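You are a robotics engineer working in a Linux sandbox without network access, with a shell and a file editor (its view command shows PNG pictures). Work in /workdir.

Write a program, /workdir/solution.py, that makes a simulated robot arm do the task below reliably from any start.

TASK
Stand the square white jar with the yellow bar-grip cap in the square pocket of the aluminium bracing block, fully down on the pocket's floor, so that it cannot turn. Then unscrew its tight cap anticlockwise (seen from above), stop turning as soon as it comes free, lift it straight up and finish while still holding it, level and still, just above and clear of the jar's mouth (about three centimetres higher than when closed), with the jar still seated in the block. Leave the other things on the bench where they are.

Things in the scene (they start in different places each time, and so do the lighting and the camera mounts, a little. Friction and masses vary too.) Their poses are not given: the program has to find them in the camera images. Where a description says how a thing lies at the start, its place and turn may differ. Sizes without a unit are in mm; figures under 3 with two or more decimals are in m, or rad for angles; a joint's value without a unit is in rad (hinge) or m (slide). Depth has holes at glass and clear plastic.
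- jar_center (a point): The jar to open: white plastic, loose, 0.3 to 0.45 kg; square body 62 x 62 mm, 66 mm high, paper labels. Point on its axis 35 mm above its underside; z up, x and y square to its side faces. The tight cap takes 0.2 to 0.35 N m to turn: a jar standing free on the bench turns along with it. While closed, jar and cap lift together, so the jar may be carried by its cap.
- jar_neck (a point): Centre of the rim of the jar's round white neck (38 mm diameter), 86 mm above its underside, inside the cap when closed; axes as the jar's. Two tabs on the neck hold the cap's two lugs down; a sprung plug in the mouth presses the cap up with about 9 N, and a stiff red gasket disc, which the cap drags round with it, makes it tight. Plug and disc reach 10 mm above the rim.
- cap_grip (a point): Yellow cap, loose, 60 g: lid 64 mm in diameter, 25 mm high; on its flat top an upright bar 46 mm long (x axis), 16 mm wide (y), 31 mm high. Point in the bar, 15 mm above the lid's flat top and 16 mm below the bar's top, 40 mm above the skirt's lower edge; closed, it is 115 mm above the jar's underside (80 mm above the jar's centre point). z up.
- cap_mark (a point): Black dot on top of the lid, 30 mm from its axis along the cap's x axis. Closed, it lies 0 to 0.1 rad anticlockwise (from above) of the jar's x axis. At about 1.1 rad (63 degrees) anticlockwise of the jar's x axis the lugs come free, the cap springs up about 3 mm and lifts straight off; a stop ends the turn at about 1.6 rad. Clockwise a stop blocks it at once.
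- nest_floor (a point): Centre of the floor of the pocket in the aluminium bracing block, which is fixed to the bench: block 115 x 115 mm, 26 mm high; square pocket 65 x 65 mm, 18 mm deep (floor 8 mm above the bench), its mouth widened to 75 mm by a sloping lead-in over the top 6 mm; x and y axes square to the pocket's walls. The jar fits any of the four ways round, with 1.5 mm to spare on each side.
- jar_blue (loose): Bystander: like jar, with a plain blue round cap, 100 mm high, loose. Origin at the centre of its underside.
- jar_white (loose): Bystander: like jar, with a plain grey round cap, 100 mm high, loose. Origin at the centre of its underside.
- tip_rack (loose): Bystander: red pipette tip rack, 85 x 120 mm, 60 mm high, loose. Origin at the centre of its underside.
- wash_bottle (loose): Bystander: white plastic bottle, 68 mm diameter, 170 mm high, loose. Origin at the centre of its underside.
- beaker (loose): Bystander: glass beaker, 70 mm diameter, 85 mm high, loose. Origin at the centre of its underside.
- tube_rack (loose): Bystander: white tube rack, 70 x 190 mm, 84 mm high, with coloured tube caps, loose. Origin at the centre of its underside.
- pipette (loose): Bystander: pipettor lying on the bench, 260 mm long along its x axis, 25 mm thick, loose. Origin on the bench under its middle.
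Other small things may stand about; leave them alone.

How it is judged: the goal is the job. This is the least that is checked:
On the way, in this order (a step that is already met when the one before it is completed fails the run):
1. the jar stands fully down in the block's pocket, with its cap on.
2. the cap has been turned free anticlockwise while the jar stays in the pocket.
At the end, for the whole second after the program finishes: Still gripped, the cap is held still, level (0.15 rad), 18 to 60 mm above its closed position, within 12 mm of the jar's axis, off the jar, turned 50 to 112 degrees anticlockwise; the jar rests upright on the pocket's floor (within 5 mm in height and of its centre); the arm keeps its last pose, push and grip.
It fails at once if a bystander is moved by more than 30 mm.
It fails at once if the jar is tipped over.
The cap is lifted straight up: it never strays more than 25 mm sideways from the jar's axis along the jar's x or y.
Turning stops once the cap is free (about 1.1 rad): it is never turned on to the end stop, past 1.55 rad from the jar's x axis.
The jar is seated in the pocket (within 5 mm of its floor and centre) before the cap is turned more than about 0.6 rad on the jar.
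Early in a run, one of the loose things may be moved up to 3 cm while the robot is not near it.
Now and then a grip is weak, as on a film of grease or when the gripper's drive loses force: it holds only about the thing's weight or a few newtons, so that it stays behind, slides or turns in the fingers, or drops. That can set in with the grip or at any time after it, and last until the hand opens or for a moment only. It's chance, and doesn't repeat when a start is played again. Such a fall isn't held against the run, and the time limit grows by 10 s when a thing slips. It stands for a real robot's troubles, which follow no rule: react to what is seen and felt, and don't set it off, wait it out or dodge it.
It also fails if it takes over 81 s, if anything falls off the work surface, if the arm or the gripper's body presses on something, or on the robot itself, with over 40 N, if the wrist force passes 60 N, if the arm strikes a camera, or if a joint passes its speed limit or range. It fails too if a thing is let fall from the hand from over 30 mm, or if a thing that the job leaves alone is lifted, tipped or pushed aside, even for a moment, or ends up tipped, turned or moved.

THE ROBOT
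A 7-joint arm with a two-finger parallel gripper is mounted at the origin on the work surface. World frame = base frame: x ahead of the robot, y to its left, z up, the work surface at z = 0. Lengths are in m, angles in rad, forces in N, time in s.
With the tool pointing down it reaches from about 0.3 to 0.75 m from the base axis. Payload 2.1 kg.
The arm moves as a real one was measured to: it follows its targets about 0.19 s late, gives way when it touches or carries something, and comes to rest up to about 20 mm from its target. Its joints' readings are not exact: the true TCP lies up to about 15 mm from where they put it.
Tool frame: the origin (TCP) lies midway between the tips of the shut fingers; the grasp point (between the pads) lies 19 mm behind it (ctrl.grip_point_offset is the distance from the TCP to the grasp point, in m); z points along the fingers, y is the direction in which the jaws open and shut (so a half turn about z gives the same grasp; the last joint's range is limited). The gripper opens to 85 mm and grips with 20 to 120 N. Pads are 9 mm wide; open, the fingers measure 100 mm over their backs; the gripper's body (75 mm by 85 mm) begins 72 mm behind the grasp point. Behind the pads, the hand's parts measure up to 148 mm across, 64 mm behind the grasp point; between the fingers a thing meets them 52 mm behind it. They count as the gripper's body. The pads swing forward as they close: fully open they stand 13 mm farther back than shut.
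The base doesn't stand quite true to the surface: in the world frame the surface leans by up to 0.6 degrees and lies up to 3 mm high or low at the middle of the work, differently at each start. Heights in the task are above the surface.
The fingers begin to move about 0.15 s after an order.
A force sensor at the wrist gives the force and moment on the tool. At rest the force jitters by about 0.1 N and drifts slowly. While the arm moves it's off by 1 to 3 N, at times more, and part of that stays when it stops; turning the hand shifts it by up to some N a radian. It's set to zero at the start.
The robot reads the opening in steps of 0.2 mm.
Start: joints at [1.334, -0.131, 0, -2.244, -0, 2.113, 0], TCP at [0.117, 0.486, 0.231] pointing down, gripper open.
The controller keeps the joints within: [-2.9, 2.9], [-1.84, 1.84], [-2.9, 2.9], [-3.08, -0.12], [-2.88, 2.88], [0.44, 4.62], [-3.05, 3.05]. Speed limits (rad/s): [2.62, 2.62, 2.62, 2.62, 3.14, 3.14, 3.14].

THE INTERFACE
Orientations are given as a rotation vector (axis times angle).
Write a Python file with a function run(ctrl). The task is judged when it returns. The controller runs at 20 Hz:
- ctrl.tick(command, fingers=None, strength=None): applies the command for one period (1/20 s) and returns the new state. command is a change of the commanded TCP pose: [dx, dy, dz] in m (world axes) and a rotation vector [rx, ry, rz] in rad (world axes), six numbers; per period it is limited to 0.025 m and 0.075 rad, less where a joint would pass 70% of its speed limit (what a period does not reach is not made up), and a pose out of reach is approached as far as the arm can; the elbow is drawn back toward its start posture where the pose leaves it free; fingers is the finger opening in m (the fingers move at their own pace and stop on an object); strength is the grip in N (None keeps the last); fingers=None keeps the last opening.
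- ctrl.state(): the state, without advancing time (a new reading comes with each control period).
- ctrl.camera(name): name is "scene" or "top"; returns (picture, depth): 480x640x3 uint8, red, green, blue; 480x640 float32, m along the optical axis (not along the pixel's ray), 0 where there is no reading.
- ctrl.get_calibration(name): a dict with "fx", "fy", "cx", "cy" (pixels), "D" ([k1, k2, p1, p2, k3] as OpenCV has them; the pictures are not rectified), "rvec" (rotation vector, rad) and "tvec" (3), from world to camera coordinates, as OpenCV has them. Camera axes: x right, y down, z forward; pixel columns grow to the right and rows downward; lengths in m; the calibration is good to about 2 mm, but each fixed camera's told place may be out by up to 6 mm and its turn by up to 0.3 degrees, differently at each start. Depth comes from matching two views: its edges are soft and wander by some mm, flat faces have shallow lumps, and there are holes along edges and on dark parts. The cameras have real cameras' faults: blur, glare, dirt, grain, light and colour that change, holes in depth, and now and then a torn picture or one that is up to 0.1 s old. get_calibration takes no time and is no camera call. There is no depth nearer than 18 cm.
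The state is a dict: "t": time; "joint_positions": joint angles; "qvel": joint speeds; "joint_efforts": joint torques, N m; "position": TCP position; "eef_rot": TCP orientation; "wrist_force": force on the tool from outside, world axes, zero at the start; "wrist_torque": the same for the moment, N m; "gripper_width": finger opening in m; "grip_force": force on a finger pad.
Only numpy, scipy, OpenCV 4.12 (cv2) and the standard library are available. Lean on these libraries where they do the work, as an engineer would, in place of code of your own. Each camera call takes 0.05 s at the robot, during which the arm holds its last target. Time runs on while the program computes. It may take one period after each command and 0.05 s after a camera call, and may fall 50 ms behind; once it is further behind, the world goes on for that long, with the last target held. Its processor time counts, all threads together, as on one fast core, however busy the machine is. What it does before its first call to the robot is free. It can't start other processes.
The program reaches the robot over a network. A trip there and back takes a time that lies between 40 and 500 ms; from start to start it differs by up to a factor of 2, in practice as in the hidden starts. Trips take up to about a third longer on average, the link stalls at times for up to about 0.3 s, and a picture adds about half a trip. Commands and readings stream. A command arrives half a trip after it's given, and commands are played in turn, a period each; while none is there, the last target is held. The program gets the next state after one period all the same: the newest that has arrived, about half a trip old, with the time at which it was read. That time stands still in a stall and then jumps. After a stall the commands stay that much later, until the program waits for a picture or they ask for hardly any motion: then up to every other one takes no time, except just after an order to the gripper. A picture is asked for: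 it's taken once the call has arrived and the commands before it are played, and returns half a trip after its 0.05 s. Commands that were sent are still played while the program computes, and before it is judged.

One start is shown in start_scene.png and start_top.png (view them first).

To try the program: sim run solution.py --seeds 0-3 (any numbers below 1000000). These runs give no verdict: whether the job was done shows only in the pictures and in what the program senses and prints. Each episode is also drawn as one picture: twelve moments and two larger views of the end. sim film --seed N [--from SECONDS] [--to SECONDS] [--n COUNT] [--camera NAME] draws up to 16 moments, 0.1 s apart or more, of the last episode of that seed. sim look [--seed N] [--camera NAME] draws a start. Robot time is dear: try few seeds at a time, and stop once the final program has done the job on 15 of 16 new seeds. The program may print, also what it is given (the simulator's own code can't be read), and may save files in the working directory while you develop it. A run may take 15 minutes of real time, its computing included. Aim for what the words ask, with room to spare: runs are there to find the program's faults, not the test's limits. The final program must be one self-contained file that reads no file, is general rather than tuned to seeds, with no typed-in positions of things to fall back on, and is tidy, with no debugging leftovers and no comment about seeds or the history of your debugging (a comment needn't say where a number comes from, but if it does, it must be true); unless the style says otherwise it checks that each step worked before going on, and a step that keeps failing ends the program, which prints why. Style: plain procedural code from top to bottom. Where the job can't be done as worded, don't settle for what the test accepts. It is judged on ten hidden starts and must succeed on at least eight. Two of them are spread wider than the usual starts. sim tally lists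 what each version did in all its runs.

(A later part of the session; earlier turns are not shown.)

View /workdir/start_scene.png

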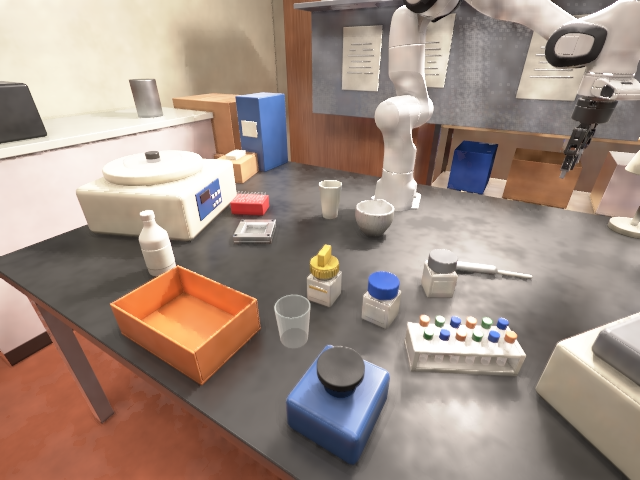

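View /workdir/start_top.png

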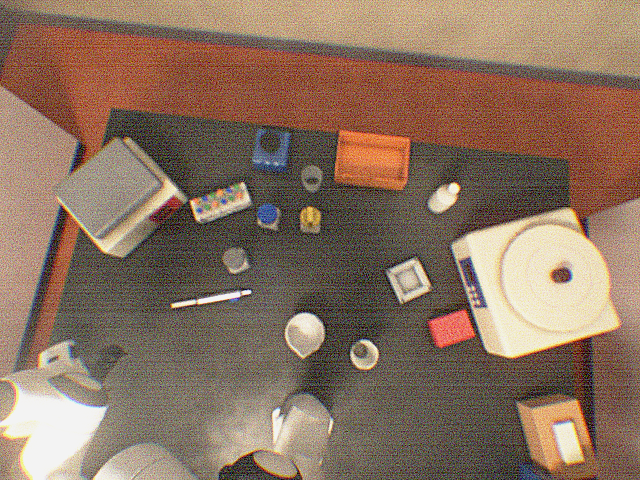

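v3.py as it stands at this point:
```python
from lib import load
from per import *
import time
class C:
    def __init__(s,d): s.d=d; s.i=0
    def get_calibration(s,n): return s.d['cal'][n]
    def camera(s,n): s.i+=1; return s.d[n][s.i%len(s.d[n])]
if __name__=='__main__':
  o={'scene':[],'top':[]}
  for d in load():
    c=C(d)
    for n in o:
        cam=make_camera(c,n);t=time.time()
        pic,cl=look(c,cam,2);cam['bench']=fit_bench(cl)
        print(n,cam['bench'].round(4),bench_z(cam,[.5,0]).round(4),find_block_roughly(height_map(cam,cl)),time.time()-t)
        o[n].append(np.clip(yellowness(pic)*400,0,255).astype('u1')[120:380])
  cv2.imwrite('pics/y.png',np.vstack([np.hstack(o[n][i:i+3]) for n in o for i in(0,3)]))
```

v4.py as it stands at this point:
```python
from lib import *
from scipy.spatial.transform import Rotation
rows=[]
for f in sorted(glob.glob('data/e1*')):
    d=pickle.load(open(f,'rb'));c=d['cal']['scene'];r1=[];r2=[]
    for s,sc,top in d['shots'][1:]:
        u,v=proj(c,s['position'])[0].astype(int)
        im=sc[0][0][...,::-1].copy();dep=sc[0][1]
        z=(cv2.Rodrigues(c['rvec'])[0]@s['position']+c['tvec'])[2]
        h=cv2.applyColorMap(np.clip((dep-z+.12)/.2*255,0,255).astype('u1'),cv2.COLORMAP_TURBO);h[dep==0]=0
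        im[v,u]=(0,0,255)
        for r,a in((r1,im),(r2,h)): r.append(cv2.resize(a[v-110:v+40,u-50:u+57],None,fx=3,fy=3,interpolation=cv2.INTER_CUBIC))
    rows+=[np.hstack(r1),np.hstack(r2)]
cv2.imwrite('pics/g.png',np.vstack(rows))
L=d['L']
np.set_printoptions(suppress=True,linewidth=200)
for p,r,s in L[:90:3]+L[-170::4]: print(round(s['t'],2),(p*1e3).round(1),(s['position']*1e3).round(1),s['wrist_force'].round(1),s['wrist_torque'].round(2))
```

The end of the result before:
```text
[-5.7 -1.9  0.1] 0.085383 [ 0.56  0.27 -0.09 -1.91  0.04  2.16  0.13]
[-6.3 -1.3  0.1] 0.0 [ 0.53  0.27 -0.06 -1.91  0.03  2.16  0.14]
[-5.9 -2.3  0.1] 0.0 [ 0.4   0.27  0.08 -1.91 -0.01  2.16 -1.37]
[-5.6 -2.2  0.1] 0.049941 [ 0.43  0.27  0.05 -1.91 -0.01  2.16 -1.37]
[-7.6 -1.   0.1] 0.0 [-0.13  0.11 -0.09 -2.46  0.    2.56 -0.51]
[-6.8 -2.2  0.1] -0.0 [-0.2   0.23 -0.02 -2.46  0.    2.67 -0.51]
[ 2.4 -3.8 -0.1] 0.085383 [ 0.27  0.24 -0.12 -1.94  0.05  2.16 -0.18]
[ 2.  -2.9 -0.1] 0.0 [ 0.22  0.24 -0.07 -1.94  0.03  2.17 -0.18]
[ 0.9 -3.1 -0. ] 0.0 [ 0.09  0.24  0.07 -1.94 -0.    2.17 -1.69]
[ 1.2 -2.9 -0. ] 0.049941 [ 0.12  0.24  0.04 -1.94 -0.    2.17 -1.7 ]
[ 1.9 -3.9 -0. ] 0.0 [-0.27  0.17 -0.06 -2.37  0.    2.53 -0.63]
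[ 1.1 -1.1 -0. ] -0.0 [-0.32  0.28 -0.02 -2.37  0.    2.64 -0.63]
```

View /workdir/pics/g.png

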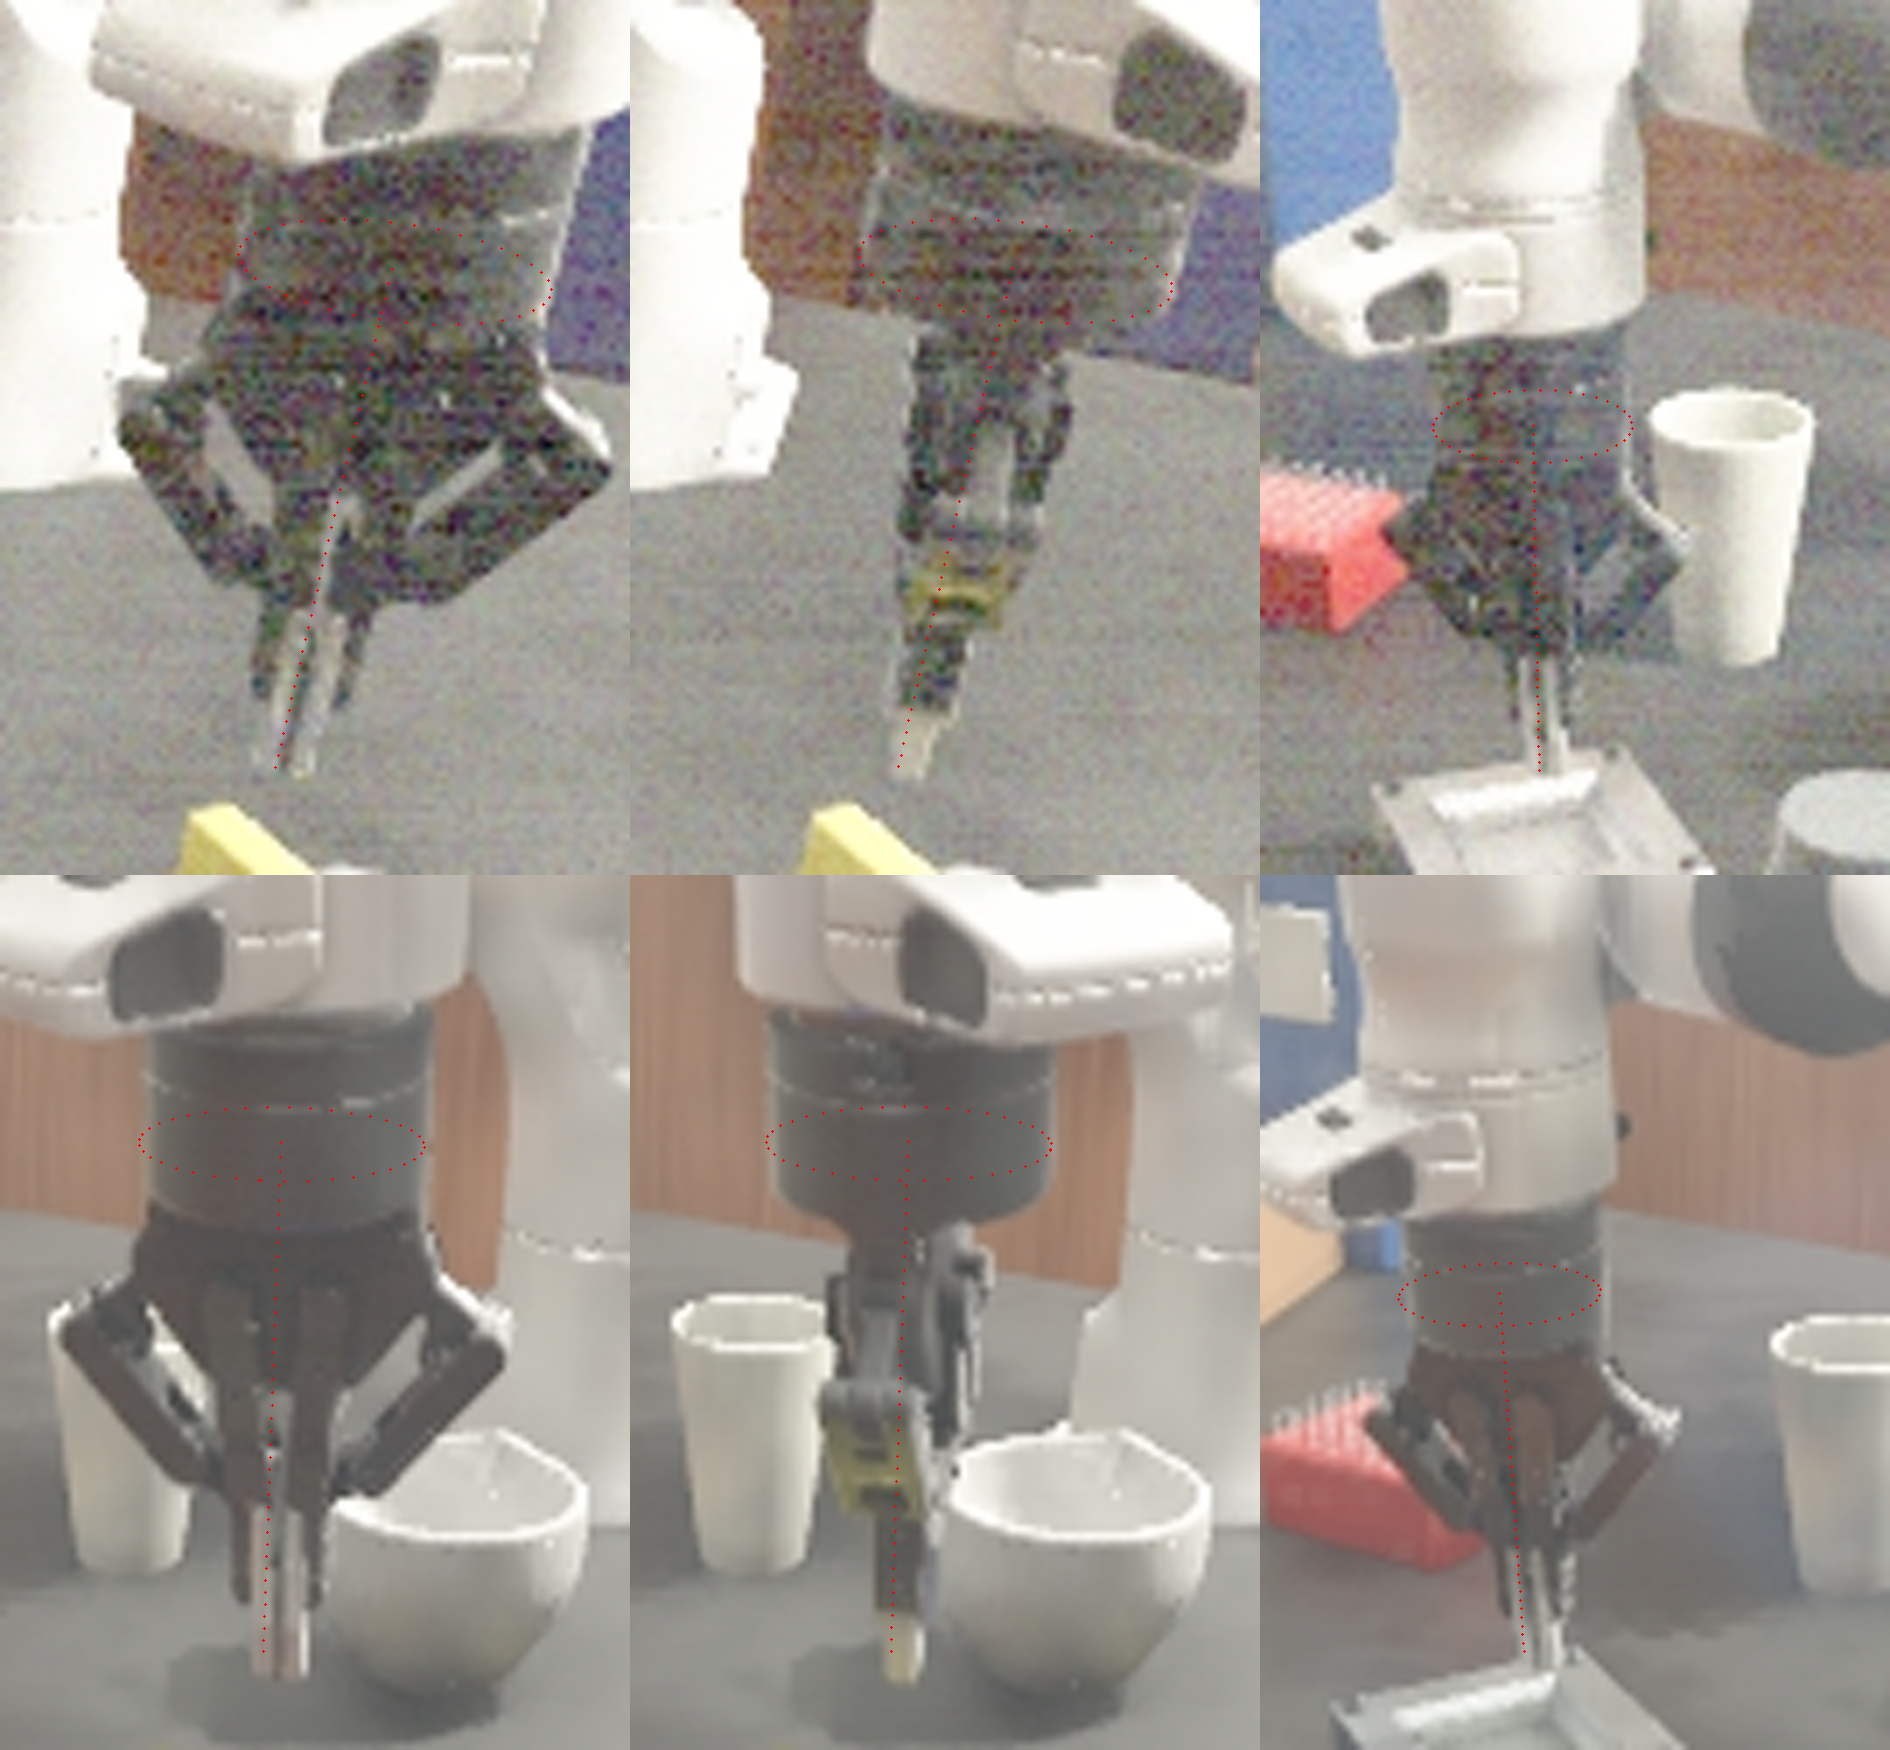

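```bash
cd /workdir; cat >> per.py <<'E'


def place(points, pose):
    """Points of a model at pose = (x, y, z, yaw)."""
    points = np.asarray(points, float)
    return np.concatenate([points[..., :2] @ rot2(pose[3]).T, points[..., 2:]], -1) + pose[:3]

def box(half_x, half_y, low, high):
    return np.array([[x * half_x, y * half_y, z] for z in (low, high) for x, y in ((1, 1), (-1, 1), (-1, -1), (1, -1))])

LID = np.array([[0.032 * np.cos(a), 0.032 * np.sin(a), z] for z in (-0.025, 0) for a in np.arange(24) * np.pi / 12])
BAR = box(0.023, 0.008, 0, 0.031)
LID_HEIGHT = 0.1

def outline_distance(cam, points, pixels):
    hull = cv2.convexHull(project(cam, points).astype(np.float32))[:, 0].astype(float)
    normals = (np.roll(hull, -1, 0) - hull) @ [[0, -1], [1, 0]]
    normals /= np.linalg.norm(normals, axis=1, keepdims=True)
    return (pixels @ normals.T - (hull * normals).sum(1)).max(1)

def find_cap_roughly(cam, picture, cloud):
    height = cloud[..., 2] - bench_z(cam, cloud)
    reach = np.hypot(cloud[..., 0], cloud[..., 1])
    gate = (height > 0.075) & (height < 0.32) & (reach > 0.25) & (reach < 0.85) & (cloud[..., 0] > 0.15)
    yellow = np.clip(yellowness(picture), 0, 0.4) * gate
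    score = cv2.GaussianBlur(yellow, (0, 0), 6)
    v, u = np.unravel_index(score.argmax(), score.shape)
    window = np.s_[max(v - 12, 0):v + 13, max(u - 12, 0):u + 13]
    return np.median(cloud[window][yellow[window] >= score[v, u]], axis=0), score[v, u]

def fit_cap_outline(cam, picture, start, yaws, gripped=False):
    """Cap pose at the height of start"""
    centre = project(cam, start)[0].round().astype(int)
    half = int(0.065 * cam["K"][0, 0] / np.linalg.norm(start - cam["eye"]))
    pixels = np.mgrid[-half:half + 1, -half:half + 1].reshape(2, -1).T + centre
    pixels = pixels[((pixels >= 0) & (pixels < (640, 480))).all(1)]
    yellow = yellowness(picture)[pixels[:, 1], pixels[:, 0]]
    ground, full = np.percentile(yellow, [35, 90])
    mask = np.clip(0.5 + 2 * ((yellow - ground) / (full - ground) - 0.5), 0, 1)
    def misfit(v):
        pose = np.r_[v[:2], start[2], v[2]]
        d = outline_distance(cam, place(LID, pose), pixels)
        d = np.minimum(d, outline_distance(cam, place(BAR, pose), pixels))
        return 0.5 - 0.5 * np.tanh(d / 0.9) - mask
    fits = [optimize.least_squares(misfit, np.r_[start[:2], yaw], x_scale=[0.003, 0.003, 0.2], diff_step=None, max_nfev=15, ftol=1e-3) for yaw in yaws]
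    best = min(fits, key=lambda f: f.cost)
    return np.r_[best.x[:2], start[2], best.x[2]], 2 * best.cost / mask.sum(), [round(f.cost,1) for f in fits]

def box_distance(p, half):
    d = abs(p) - half
    return np.linalg.norm(np.maximum(d, 0), axis=1) + np.minimum(d.max(1), 0)

def jar_distance(points, pose, twist=0.05):
    p = points - pose[:3]
    lid = box_distance(np.c_[np.hypot(p[:, 0], p[:, 1]), p[:, 2] + 0.0125], [0.032, 0.0125])
    bar = box_distance(np.c_[p[:, :2] @ rot2(pose[3]), p[:, 2] - 0.0155], [0.023, 0.008, 0.0155])
    body = box_distance(np.c_[p[:, :2] @ rot2(pose[3] - twist), p[:, 2] + 0.067], [0.031, 0.031, 0.033])
    return np.minimum(np.minimum(lid, bar), body)

def edge_strength(cam, gray, segments):
    """mean contrast across 3D segments"""
    ends = project(cam, segments).reshape(-1, 2, 2)
    along = ends[:, 1] - ends[:, 0]
    normal = along[:, ::-1] * [1, -1] / np.linalg.norm(along, axis=1, keepdims=True)
    at = ends[:, :1] + np.linspace(0.1, 0.9, 16)[:, None] * along[:, None]
    a, b = (ndimage.map_coordinates(gray, (at + s * normal[:, None]).T[::-1], order=1) for s in (0.7, -0.7))
    step = (a - b).reshape(2, 8, -1).mean(1)
    return np.sqrt(abs(step) + 1).mean()

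def square(half, z):
    c = box(half, half, z, z)[:4]
    return np.stack([c, np.roll(c, -1, 0)], 1)

def facing(cam, segments, pose):
    mid = segments.mean(1)
    return ((place(mid, pose) - pose[:3])[:, :2] * (cam["eye"] - place(mid, pose))[:, :2]).sum(1) > 0

def fit_edges(cam, picture, segments, start, span):
    gray = cv2.GaussianBlur(picture.mean(2), (0, 0), 0.6)
    span = np.array(span)
    def cost(v):
        return -edge_strength(cam, gray, place(segments, start + np.insert(np.clip(v,-1,1) * span, 2, 0)))
    grid = np.array(np.meshgrid(*[np.linspace(-1, 1, 7)] * 3)).reshape(3, -1).T
    v = min(grid, key=cost)
    fit = optimize.minimize(cost, v, method="Nelder-Mead", options=dict(initial_simplex=v + 0.2 * np.eye(4, 3), xatol=0.02, fatol=0.01))
    return start + np.insert(np.clip(fit.x,-1,1) * span, 2, 0), -fit.fun

def block_edges(cam, pose):
    foot = square(0.0575, 0)
    return np.concatenate([square(0.0565, 0.026), square(0.0375, 0.026), foot[facing(cam, foot, pose)]])

def body_edges(cam, pose):
    low, high = square(0.031, -0.1), square(0.031, -0.034)
    front = facing(cam, low, pose)
    posts = np.stack([low[:, 0], high[:, 0]], 1)[front | np.roll(front, 1)]
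    return np.concatenate([low[front], high[front], posts])
E
cat > v7.py <<'E'
from v3 import *
np.set_printoptions(suppress=True,precision=4,linewidth=200)
def crop(cam,pic,c,w,items):
    u,v=project(cam,c)[0].astype(int);Z=320/(2*w)
    im=cv2.resize(pic[v-w:v+w,u-w:u+w,::-1].astype('u1'),(320,320),interpolation=cv2.INTER_CUBIC)
    for P,k in items:
        q=((project(cam,P)-[u-w,v-w]+.5)*Z-.5).round().astype('i4')
        if k=='h': cv2.polylines(im,[cv2.convexHull(q)],True,(255,0,0))
        else: cv2.polylines(im,list(q.reshape(-1,2,2)),False,(0,0,255))
    return im
if __name__=='__main__':
 rows=[[],[],[],[]]
 for d in load():
    c=C(d);res={}
    for k,n in enumerate(('top','scene')):
        cam=make_camera(c,n);t=time.time()
        pic,cl=look(c,cam,2);cam['bench']=fit_bench(cl)
        p,sc=find_cap_roughly(cam,pic,cl);p=p.astype(float)
        p=cam['eye']+(p-cam['eye'])*(bench_z(cam,p)+.1-cam['eye'][2])/(p[2]-cam['eye'][2])
        cap,mis,costs=fit_cap_outline(cam,pic,p,np.arange(4)*np.pi/4);t1=time.time()-t
        pts=cl[np.isfinite(cl[...,0])];pts=pts[(np.hypot(*(pts[:,:2]-cap[:2]).T)<.055)&(pts[:,2]>cap[2]-.09)]
        f=optimize.least_squares(lambda v:jar_distance(pts,v),cap,loss='cauchy',f_scale=.002,x_scale=[1,1,1,30])
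        ray=(cap[:3]-cam['eye']);ray/=np.linalg.norm(ray)
        body,st=fit_edges(cam,pic,body_edges(cam,cap),cap-[0,0,0,.05],[.003,.003,.15])
        if n=='top': b,_=find_block_roughly(height_map(cam,cl));b0=np.r_[b[:2],bench_z(cam,b),b[2]];span=[.012,.012,.2]
        else: b0=res['top'][1]+np.r_[(cap-res['top'][0])[:3],0];b0[2]=bench_z(cam,b0);span=[.008,.008,.05]
        blk,sb=fit_edges(cam,pic,block_edges(cam,b0),b0,span)
        res[n]=cap,blk
        print(n,round(sc,2),cap,round(mis,3),costs,'sdf',f.x-cap,'ray %.4f'%((f.x-cap)[:3]@ray),'\n    body',body-cap,'blk',blk,blk-b0,round(sb,1),round(t1,2),round(time.time()-t,2))
        rows[k].append(crop(cam,pic,cap[:3]-[0,0,.03],40 if k else 24,[(place(LID,cap),'h'),(place(BAR,cap),'h'),(place(body_edges(cam,cap),body),'s')]))
        rows[2+k].append(crop(cam,pic,blk[:3],32,[(place(block_edges(cam,blk),blk),'s')]))
 cv2.imwrite('pics/g.png',np.vstack([np.hstack(r) for r in rows]))
E
python3 v7.py
```

View /workdir/pics/g.png

```text
top 0.28 [0.5455 0.2849 0.1087 0.7824] 0.042 [np.float64(9.7), np.float64(8.7), np.float64(10.3), np.float64(9.8)] sdf [-0.0009 -0.0016 -0.0005  0.0491] ray -0.0001 
    body [0.003  0.0011 0.     0.0496] blk [ 0.4674 -0.1035  0.0062  0.9052] [-0.0026  0.0005  0.     -0.0111] 7.8 0.09 0.23
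scene 0.39 [0.5346 0.2823 0.1087 0.789 ] 0.072 [np.float64(121.3), np.float64(31.8), np.float64(79.2), np.float64(101.8)] sdf [ 0.0003 -0.0016 -0.0004  0.1023] ray 0.0002 
    body [-0.003  -0.0024  0.      0.0038] blk [ 0.4602 -0.1036  0.0059  0.9053] [0.0037 0.0024 0.     0.0001] 4.6 0.14 0.24
top 0.21 [0.6038 0.0981 0.099  2.3562] 0.079 [np.float64(16.1), np.float64(16.1), np.float64(16.4), np.float64(15.8)] sdf [ 0.001  -0.0031 -0.003  -0.6867] ray 0.0029 
    body [ 0.001  -0.0024  0.     -0.0523] blk [ 0.4754 -0.1657 -0.0007  1.0373] [-0.0026  0.0023  0.     -0.0099] 7.3 0.06 0.21
scene 0.38 [0.6102 0.0852 0.0988 2.3488] 0.037 [np.float64(71.9), np.float64(77.4), np.float64(50.9), np.float64(15.3)] sdf [ 0.0007  0.0008 -0.0006 -0.6863] ray -0.0005 
    body [ 0.0018 -0.0014  0.      0.0233] blk [ 0.4878 -0.1723  0.0004  1.0433] [0.0059 0.0062 0.     0.006 ] 4.2 0.1 0.22
top 0.28 [0.5696 0.1272 0.1077 0.7885] 0.075 [np.float64(16.2), np.float64(15.5), np.float64(18.1), np.float64(17.5)] sdf [-0.0005  0.     -0.0013 -0.3917] ray 0.0012 
    body [-0.003  0.003  0.    -0.2  ] blk [ 0.4171 -0.0919  0.0056  0.9448] [ 0.0031  0.0041  0.     -0.1024] 7.5 0.08 0.23
scene 0.36 [0.5657 0.1362 0.0975 0.788 ] 0.13 [np.float64(51.2), np.float64(46.5), np.float64(122.5), np.float64(112.4)] sdf [-0.0046 -0.0066 -0.0005 -0.4781] ray 0.0060 
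    body [ 0.003 -0.003  0.    -0.2  ] blk [ 0.4095 -0.091  -0.0051  0.9388] [-0.0038 -0.008   0.     -0.0061] 5.4 0.12 0.23
top 0.28 [0.6375 0.1704 0.0958 0.7821] 0.041 [np.float64(8.3), np.float64(7.8), np.float64(9.9), np.float64(9.9)] sdf [-0.0005 -0.0004 -0.0017 -0.4185] ray 0.0015 
    body [ 0.0012  0.003   0.     -0.2   ] blk [ 0.5278 -0.0465 -0.0051  0.0944] [-0.0022  0.0015  0.     -0.0365] 7.9 0.07 0.22
scene 0.38 [0.6416 0.1753 0.0992 2.3587] 0.185 [np.float64(154.8), np.float64(155.4), np.float64(136.3), np.float64(80.8)] sdf [-0.0056 -0.0012  0.0004 -0.3732] ray 0.0044 
    body [ 0.002 -0.003  0.    -0.2  ] blk [ 0.5312 -0.0405 -0.0022  0.0821] [-0.0007  0.0012  0.     -0.0123] 4.3 0.13 0.25
top 0.31 [0.4049 0.1398 0.0919 1.5695] 0.038 [np.float64(8.1), np.float64(7.4), np.float64(7.2), np.float64(7.3)] sdf [-0.0016 -0.0006  0.0023 -0.3301] ray -0.0025 
    body [-0.003  0.003  0.    -0.2  ] blk [ 0.5175 -0.0698 -0.0092  1.4105] [-0.0005 -0.0018  0.     -0.0294] 7.9 0.07 0.24
scene 0.31 [0.404  0.1339 0.1093 2.3575] 0.027 [np.float64(40.1), np.float64(43.5), np.float64(43.9), np.float64(7.3)] sdf [-0.0041 -0.0008  0.0006  0.267 ] ray 0.0035 
    body [ 0.0008  0.0019  0.     -0.0112] blk [ 0.5174 -0.0717  0.0086  1.4337] [0.0009 0.0039 0.     0.0233] 6.1 0.08 0.2
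top 0.19 [0.5076 0.3107 0.0979 2.3511] 0.088 [np.float64(20.5), np.float64(19.9), np.float64(19.9), np.float64(19.6)] sdf [-0.0039 -0.002   0.0003 -0.3987] ray -0.0013 
    body [ 0.003  0.003  0.    -0.2  ] blk [ 0.6006 -0.1695 -0.0066  0.0697] [-0.0014  0.0025  0.     -0.0612] 7.2 0.09 0.25
scene 0.38 [0.5241 0.3054 0.1072 0.    ] 0.246 [np.float64(109.8), np.float64(127.6), np.float64(124.5), np.float64(122.9)] sdf [-0.0151 -0.0005 -0.0006  0.3156] ray 0.0131 
    body [-0.003   0.003   0.      0.0427] blk [ 0.6095 -0.1688  0.0041  0.1023] [-0.0076  0.0059  0.      0.0325] 5.8 0.13 0.26
```

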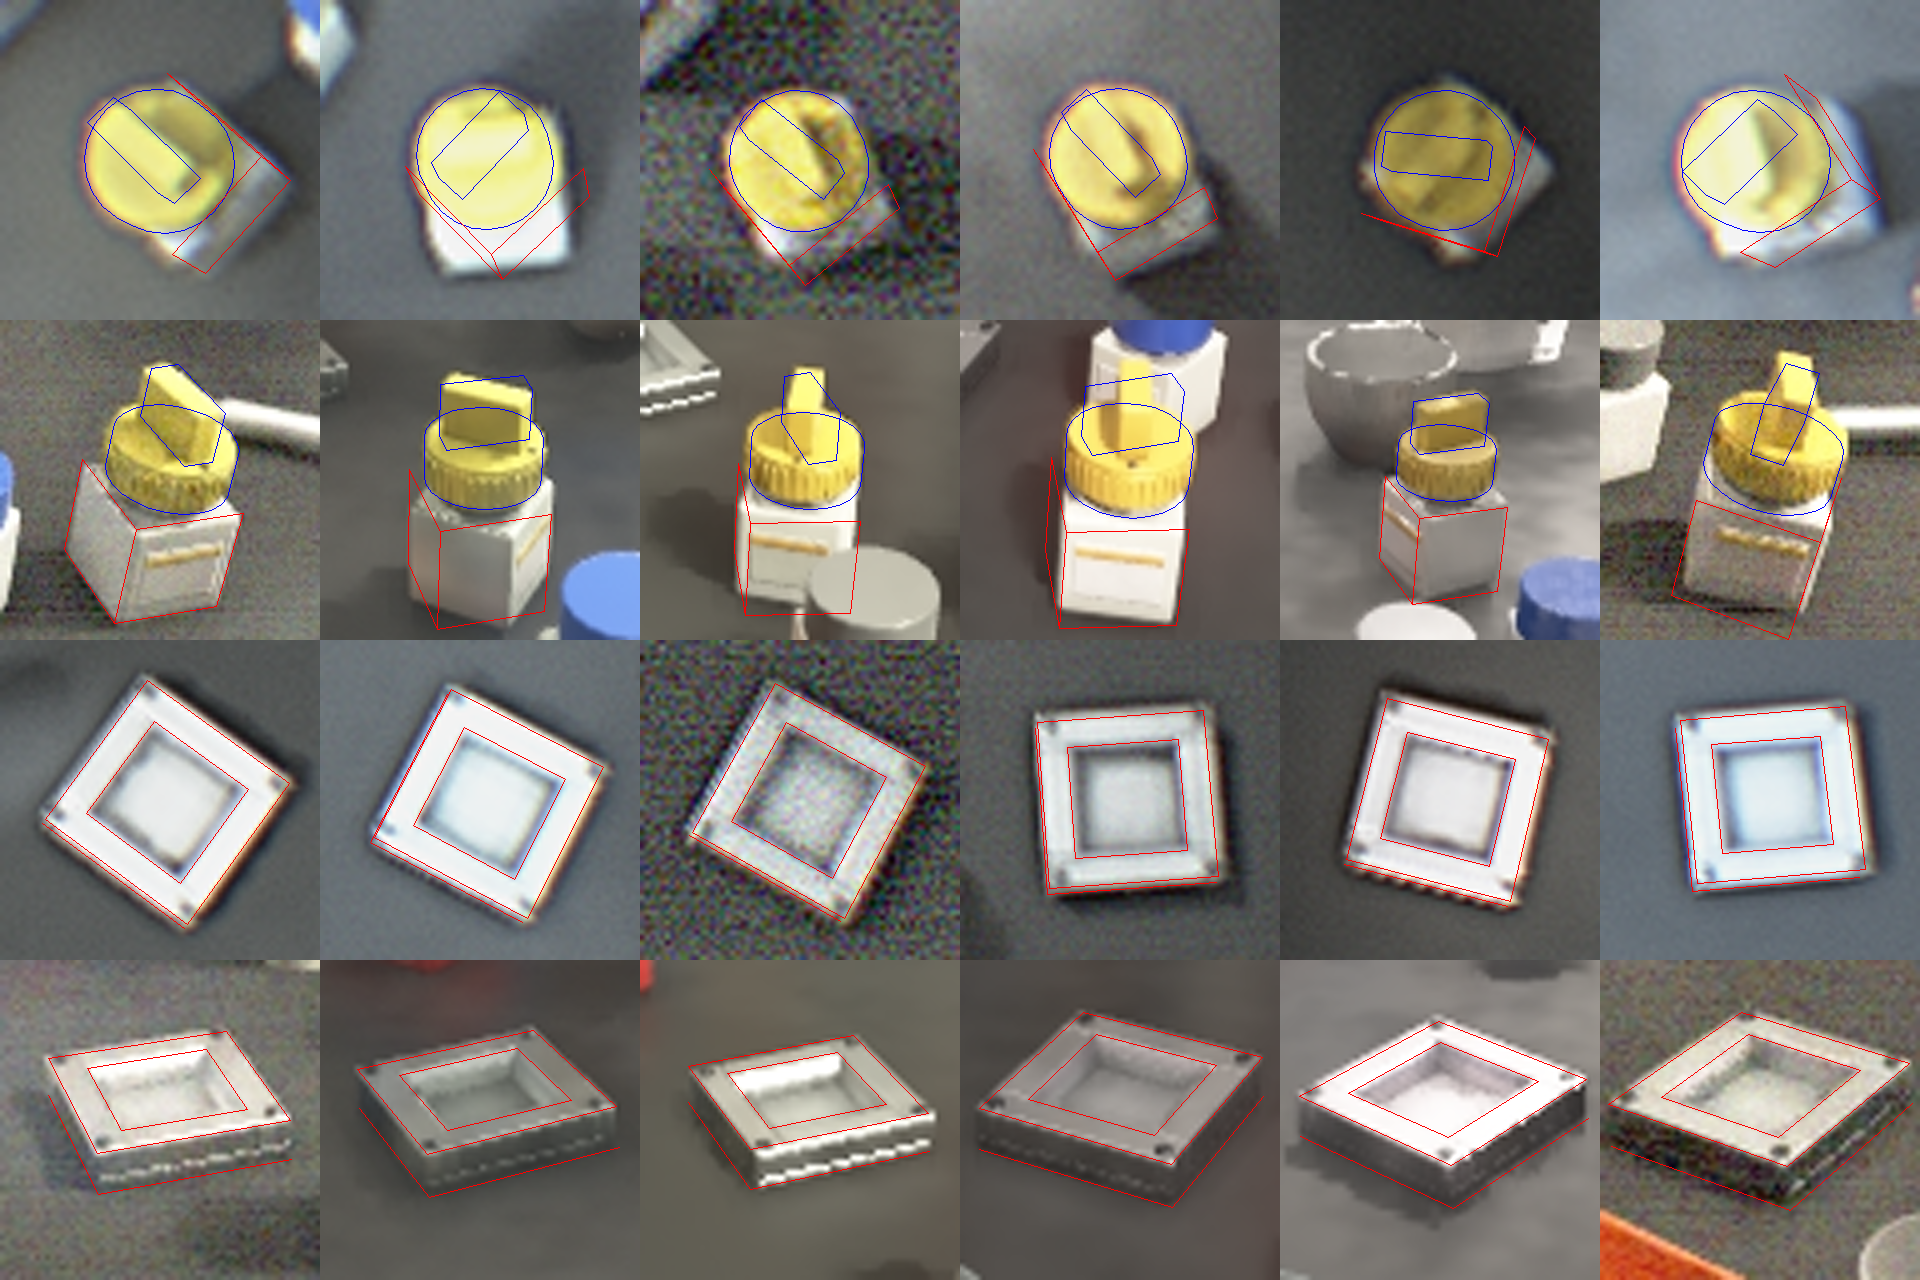

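```bash
cd /workdir; python3 - <<'E'
s=open('per.py').read()
s=s.replace("""    hull = cv2.convexHull(project(cam, points).astype(np.float32))[:, 0].astype(float)
""","""    corners = project(cam, points)
    hull = corners[cv2.convexHull(corners.astype(np.float32), returnPoints=False)[:, 0]]
""")
s=s.replace("[round(f.cost,1) for f in fits]","np.array([round(f.cost,1) for f in fits])").replace("max_nfev=15","max_nfev=25")
open('per.py','w').write(s)
E
python3 v7.py
```

View /workdir/pics/g.png

```text
top 0.28 [0.5456 0.2848 0.1087 0.872 ] 0.042 [9.6 8.6 9.5 9.5] sdf [-0.0009 -0.0016 -0.0008 -0.031 ] ray 0.0002 
    body [ 0.003   0.0013  0.     -0.0429] blk [ 0.4674 -0.1035  0.0062  0.9052] [-0.0026  0.0005  0.     -0.0111] 7.8 0.08 0.23
scene 0.39 [0.5343 0.2797 0.1087 0.8742] 0.039 [48.  17.1 17.1 30.8] sdf [ 0.0006  0.001  -0.0004  0.0171] ray -0.0004 
    body [-0.003   0.0002  0.     -0.0809] blk [ 0.4589 -0.105   0.0059  0.8918] [ 0.0028  0.0036  0.     -0.0134] 4.6 0.11 0.22
top 0.21 [0.6042 0.0972 0.099  0.2219] 0.077 [15.4 15.5 15.5 15.5] sdf [ 0.001  -0.0018 -0.0026 -0.0833] ray 0.0026 
    body [-0.003   0.0001  0.     -0.1106] blk [ 0.4754 -0.1657 -0.0007  1.0373] [-0.0026  0.0023  0.     -0.0099] 7.3 0.07 0.21
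scene 0.38 [0.6099 0.085  0.0988 1.5667] 0.01 [4.2 4.2 4.2 4.2] sdf [ 0.001   0.001  -0.0006  0.0958] ray -0.0008 
    body [-0.003  -0.0015  0.      0.0984] blk [ 0.4878 -0.1723  0.0004  1.0433] [0.0067 0.0056 0.     0.006 ] 4.2 0.15 0.26
top 0.28 [0.5695 0.1276 0.1077 0.8836] 0.074 [15.4 15.4 15.4 15.4] sdf [-0.0004 -0.0003 -0.0013 -0.4875] ray 0.0012 
    body [-0.0026  0.003   0.     -0.2   ] blk [ 0.4171 -0.0919  0.0056  0.9448] [ 0.0031  0.0041  0.     -0.1024] 7.5 0.06 0.21
scene 0.36 [0.5602 0.13   0.0975 0.2834] 0.036 [12.8 13.6 13.6 12.8] sdf [ 0.0009 -0.0004 -0.0005  0.0267] ray -0.0003 
    body [-0.003   0.002   0.      0.0329] blk [ 0.4095 -0.0909 -0.0051  0.9384] [ 0.0017 -0.0015  0.     -0.0064] 5.4 0.14 0.25
top 0.28 [0.6375 0.17   0.0958 0.828 ] 0.041 [7.7 7.7 8.2 8.1] sdf [-0.0005  0.0001 -0.0017 -0.4643] ray 0.0016 
    body [-0.0023  0.0024  0.     -0.2   ] blk [ 0.5278 -0.0465 -0.0051  0.0944] [-0.0022  0.0015  0.     -0.0365] 7.9 0.06 0.2
scene 0.38 [0.637  0.1735 0.0992 3.5388] 0.029 [13.2 12.9 12.9 12.9] sdf [-0.001   0.0003  0.0001  0.0164] ray 0.0006 
    body [-0.003  -0.0018  0.      0.0082] blk [ 0.5312 -0.0406 -0.0023  0.0822] [ 0.0039  0.0024  0.     -0.0121] 4.3 0.19 0.31
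top 0.31 [0.4056 0.1405 0.0919 2.5481] 0.035 [6.6 6.6 6.6 6.6] sdf [-0.0025 -0.0016 -0.001   0.094 ] ray 0.0006 
    body [ 0.0004 -0.0022  0.     -0.0866] blk [ 0.5175 -0.0698 -0.0092  1.4105] [-0.0005 -0.0018  0.     -0.0294] 7.9 0.06 0.2
scene 0.31 [ 0.4009  0.1333  0.1093 -0.6015] 0.016 [4.1 4.1 4.1 4.1] sdf [-0.0011 -0.0002  0.0006  0.0854] ray 0.0007 
    body [-0.003   0.0003  0.     -0.0697] blk [ 0.5176 -0.0716  0.0087  1.4331] [0.0047 0.0053 0.     0.0226] 6.1 0.11 0.21
top 0.19 [0.5077 0.3099 0.0979 0.8526] 0.084 [19.5 18.6 18.8 19.5] sdf [-0.0039 -0.0014 -0.0014 -0.4563] ray 0.0004 
    body [-0.003   0.003   0.     -0.1893] blk [ 0.6006 -0.1695 -0.0066  0.0697] [-0.0014  0.0025  0.     -0.0612] 7.2 0.07 0.21
scene 0.38 [0.51   0.305  0.1072 0.3113] 0.045 [29.4 19.9 19.9 29.4] sdf [-0.001  -0.0001 -0.0006  0.0012] ray 0.0012 
    body [-0.003   0.0005  0.     -0.0616] blk [ 0.6096 -0.1687  0.0041  0.1016] [0.0068 0.0056 0.     0.0319] 5.8 0.17 0.28
```

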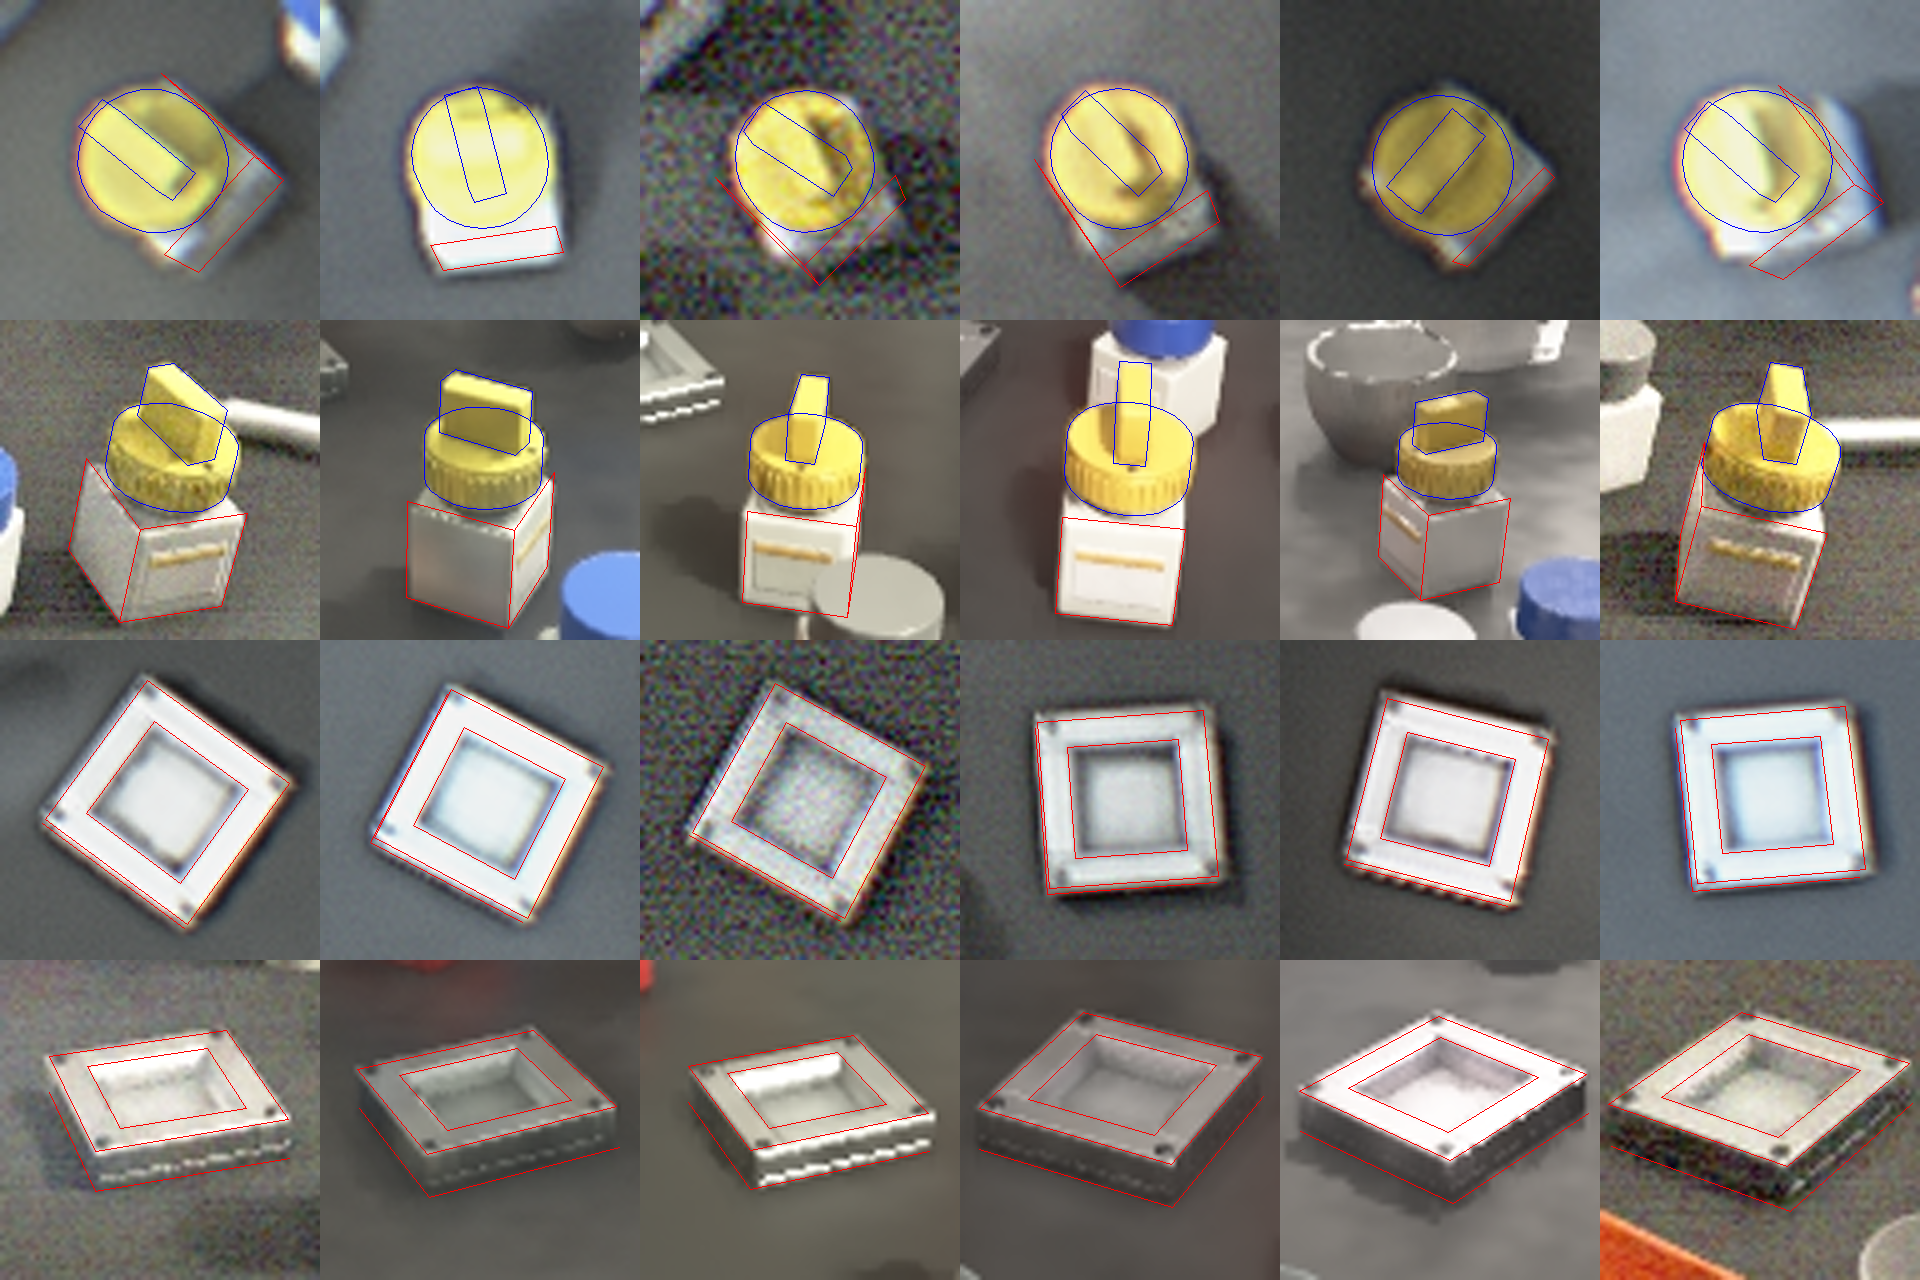

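```bash
cd /workdir; cat > v8.py <<'E'
from v7 import *
def bd(P,v):
    p=P-v[:3];q=np.c_[p[:,:2]@rot2(v[3]),p[:,2]]
    solid=box_distance(q-[0,0,.013],[.0575,.0575,.013])
    r=abs(q[:,:2]).max(1)
    hole=np.maximum(np.minimum(r-.0325,(r-.0325-(q[:,2]-.02)*5/6)*.77),.008-q[:,2])
    return np.minimum(np.maximum(solid,-hole),q[:,2])
rows=[]
for d in load():
    c=C(d);res={}
    for k,n in enumerate(('top','scene')):
        cam=make_camera(c,n)
        pic,cl=look(c,cam,4);cam['bench']=fit_bench(cl)
        b,_=find_block_roughly(height_map(cam,cl));b0=np.r_[b[:2],bench_z(cam,b),b[2] if k==0 else blk[3]]
        blk,sb=fit_edges(cam,pic,block_edges(cam,b0),b0,[.01,.01,.15])
        pts=cl[np.isfinite(cl[...,0])];pts=pts[(np.hypot(*(pts[:,:2]-blk[:2]).T)<.1)&(pts[:,2]<.05)]
        f=optimize.least_squares(lambda v:bd(pts,v),blk,loss='cauchy',f_scale=.002,x_scale=[1,1,1,30])
        print(n,blk,f.x-blk)
    u,v=project(cam,blk[:3]+[0,0,.015])[0].astype(int);w=28;Z=11
    im=cv2.resize(pic[v-w:v+w,u-w:u+w,::-1].astype('u1'),None,fx=Z,fy=Z,interpolation=cv2.INTER_CUBIC)
    for s in(square(.0575,.026),square(.0375,.026),square(.0325,.008),square(.0575,0)):
        q=((project(cam,place(s,blk))-[u-w,v-w]+.5)*Z-.5).round().astype('i4');cv2.polylines(im,list(q.reshape(-1,2,2)),False,(0,0,255))
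    rows.append(im)
cv2.imwrite('pics/g.png',np.vstack([np.hstack(rows[:3]),np.hstack(rows[3:])]))
E
python3 v8.py
```

View /workdir/pics/g.png

```text
top [ 0.4675 -0.1034  0.0061  0.9089] [ 0.0035  0.0006  0.0008 -0.0292]
scene [ 0.4591 -0.105   0.0059  0.8909] [-0.0012 -0.0022 -0.0002  0.0121]
top [ 0.4755 -0.1658 -0.0009  1.0386] [ 0.0007 -0.0006  0.0001  0.0274]
scene [ 0.4878 -0.1723  0.0004  1.0415] [-0.0032 -0.0028 -0.0004 -0.0283]
top [ 0.4171 -0.0919  0.0056  0.9456] [-0.0019 -0.0033  0.0001  0.0307]
scene [ 0.4095 -0.0909 -0.0051  0.9378] [0.0003 0.0039 0.0002 0.0305]
top [ 0.5278 -0.0466 -0.0051  0.0944] [ 0.001  -0.0012 -0.0009 -0.0133]
scene [ 0.5312 -0.0405 -0.0022  0.0815] [-0.0014 -0.0025 -0.0005 -0.0211]
top [ 0.5175 -0.0698 -0.0093  1.4114] [ 0.0003  0.0003  0.0004 -0.0095]
scene [ 0.5176 -0.0716  0.0087  1.4338] [-0.0026 -0.0029  0.     -0.0268]
top [ 0.6006 -0.1695 -0.0065  0.0715] [ 0.0021 -0.0023 -0.0002  0.0126]
scene [ 0.6099 -0.1686  0.0043  0.1004] [-0.003  -0.0028 -0.0004 -0.0249]
```

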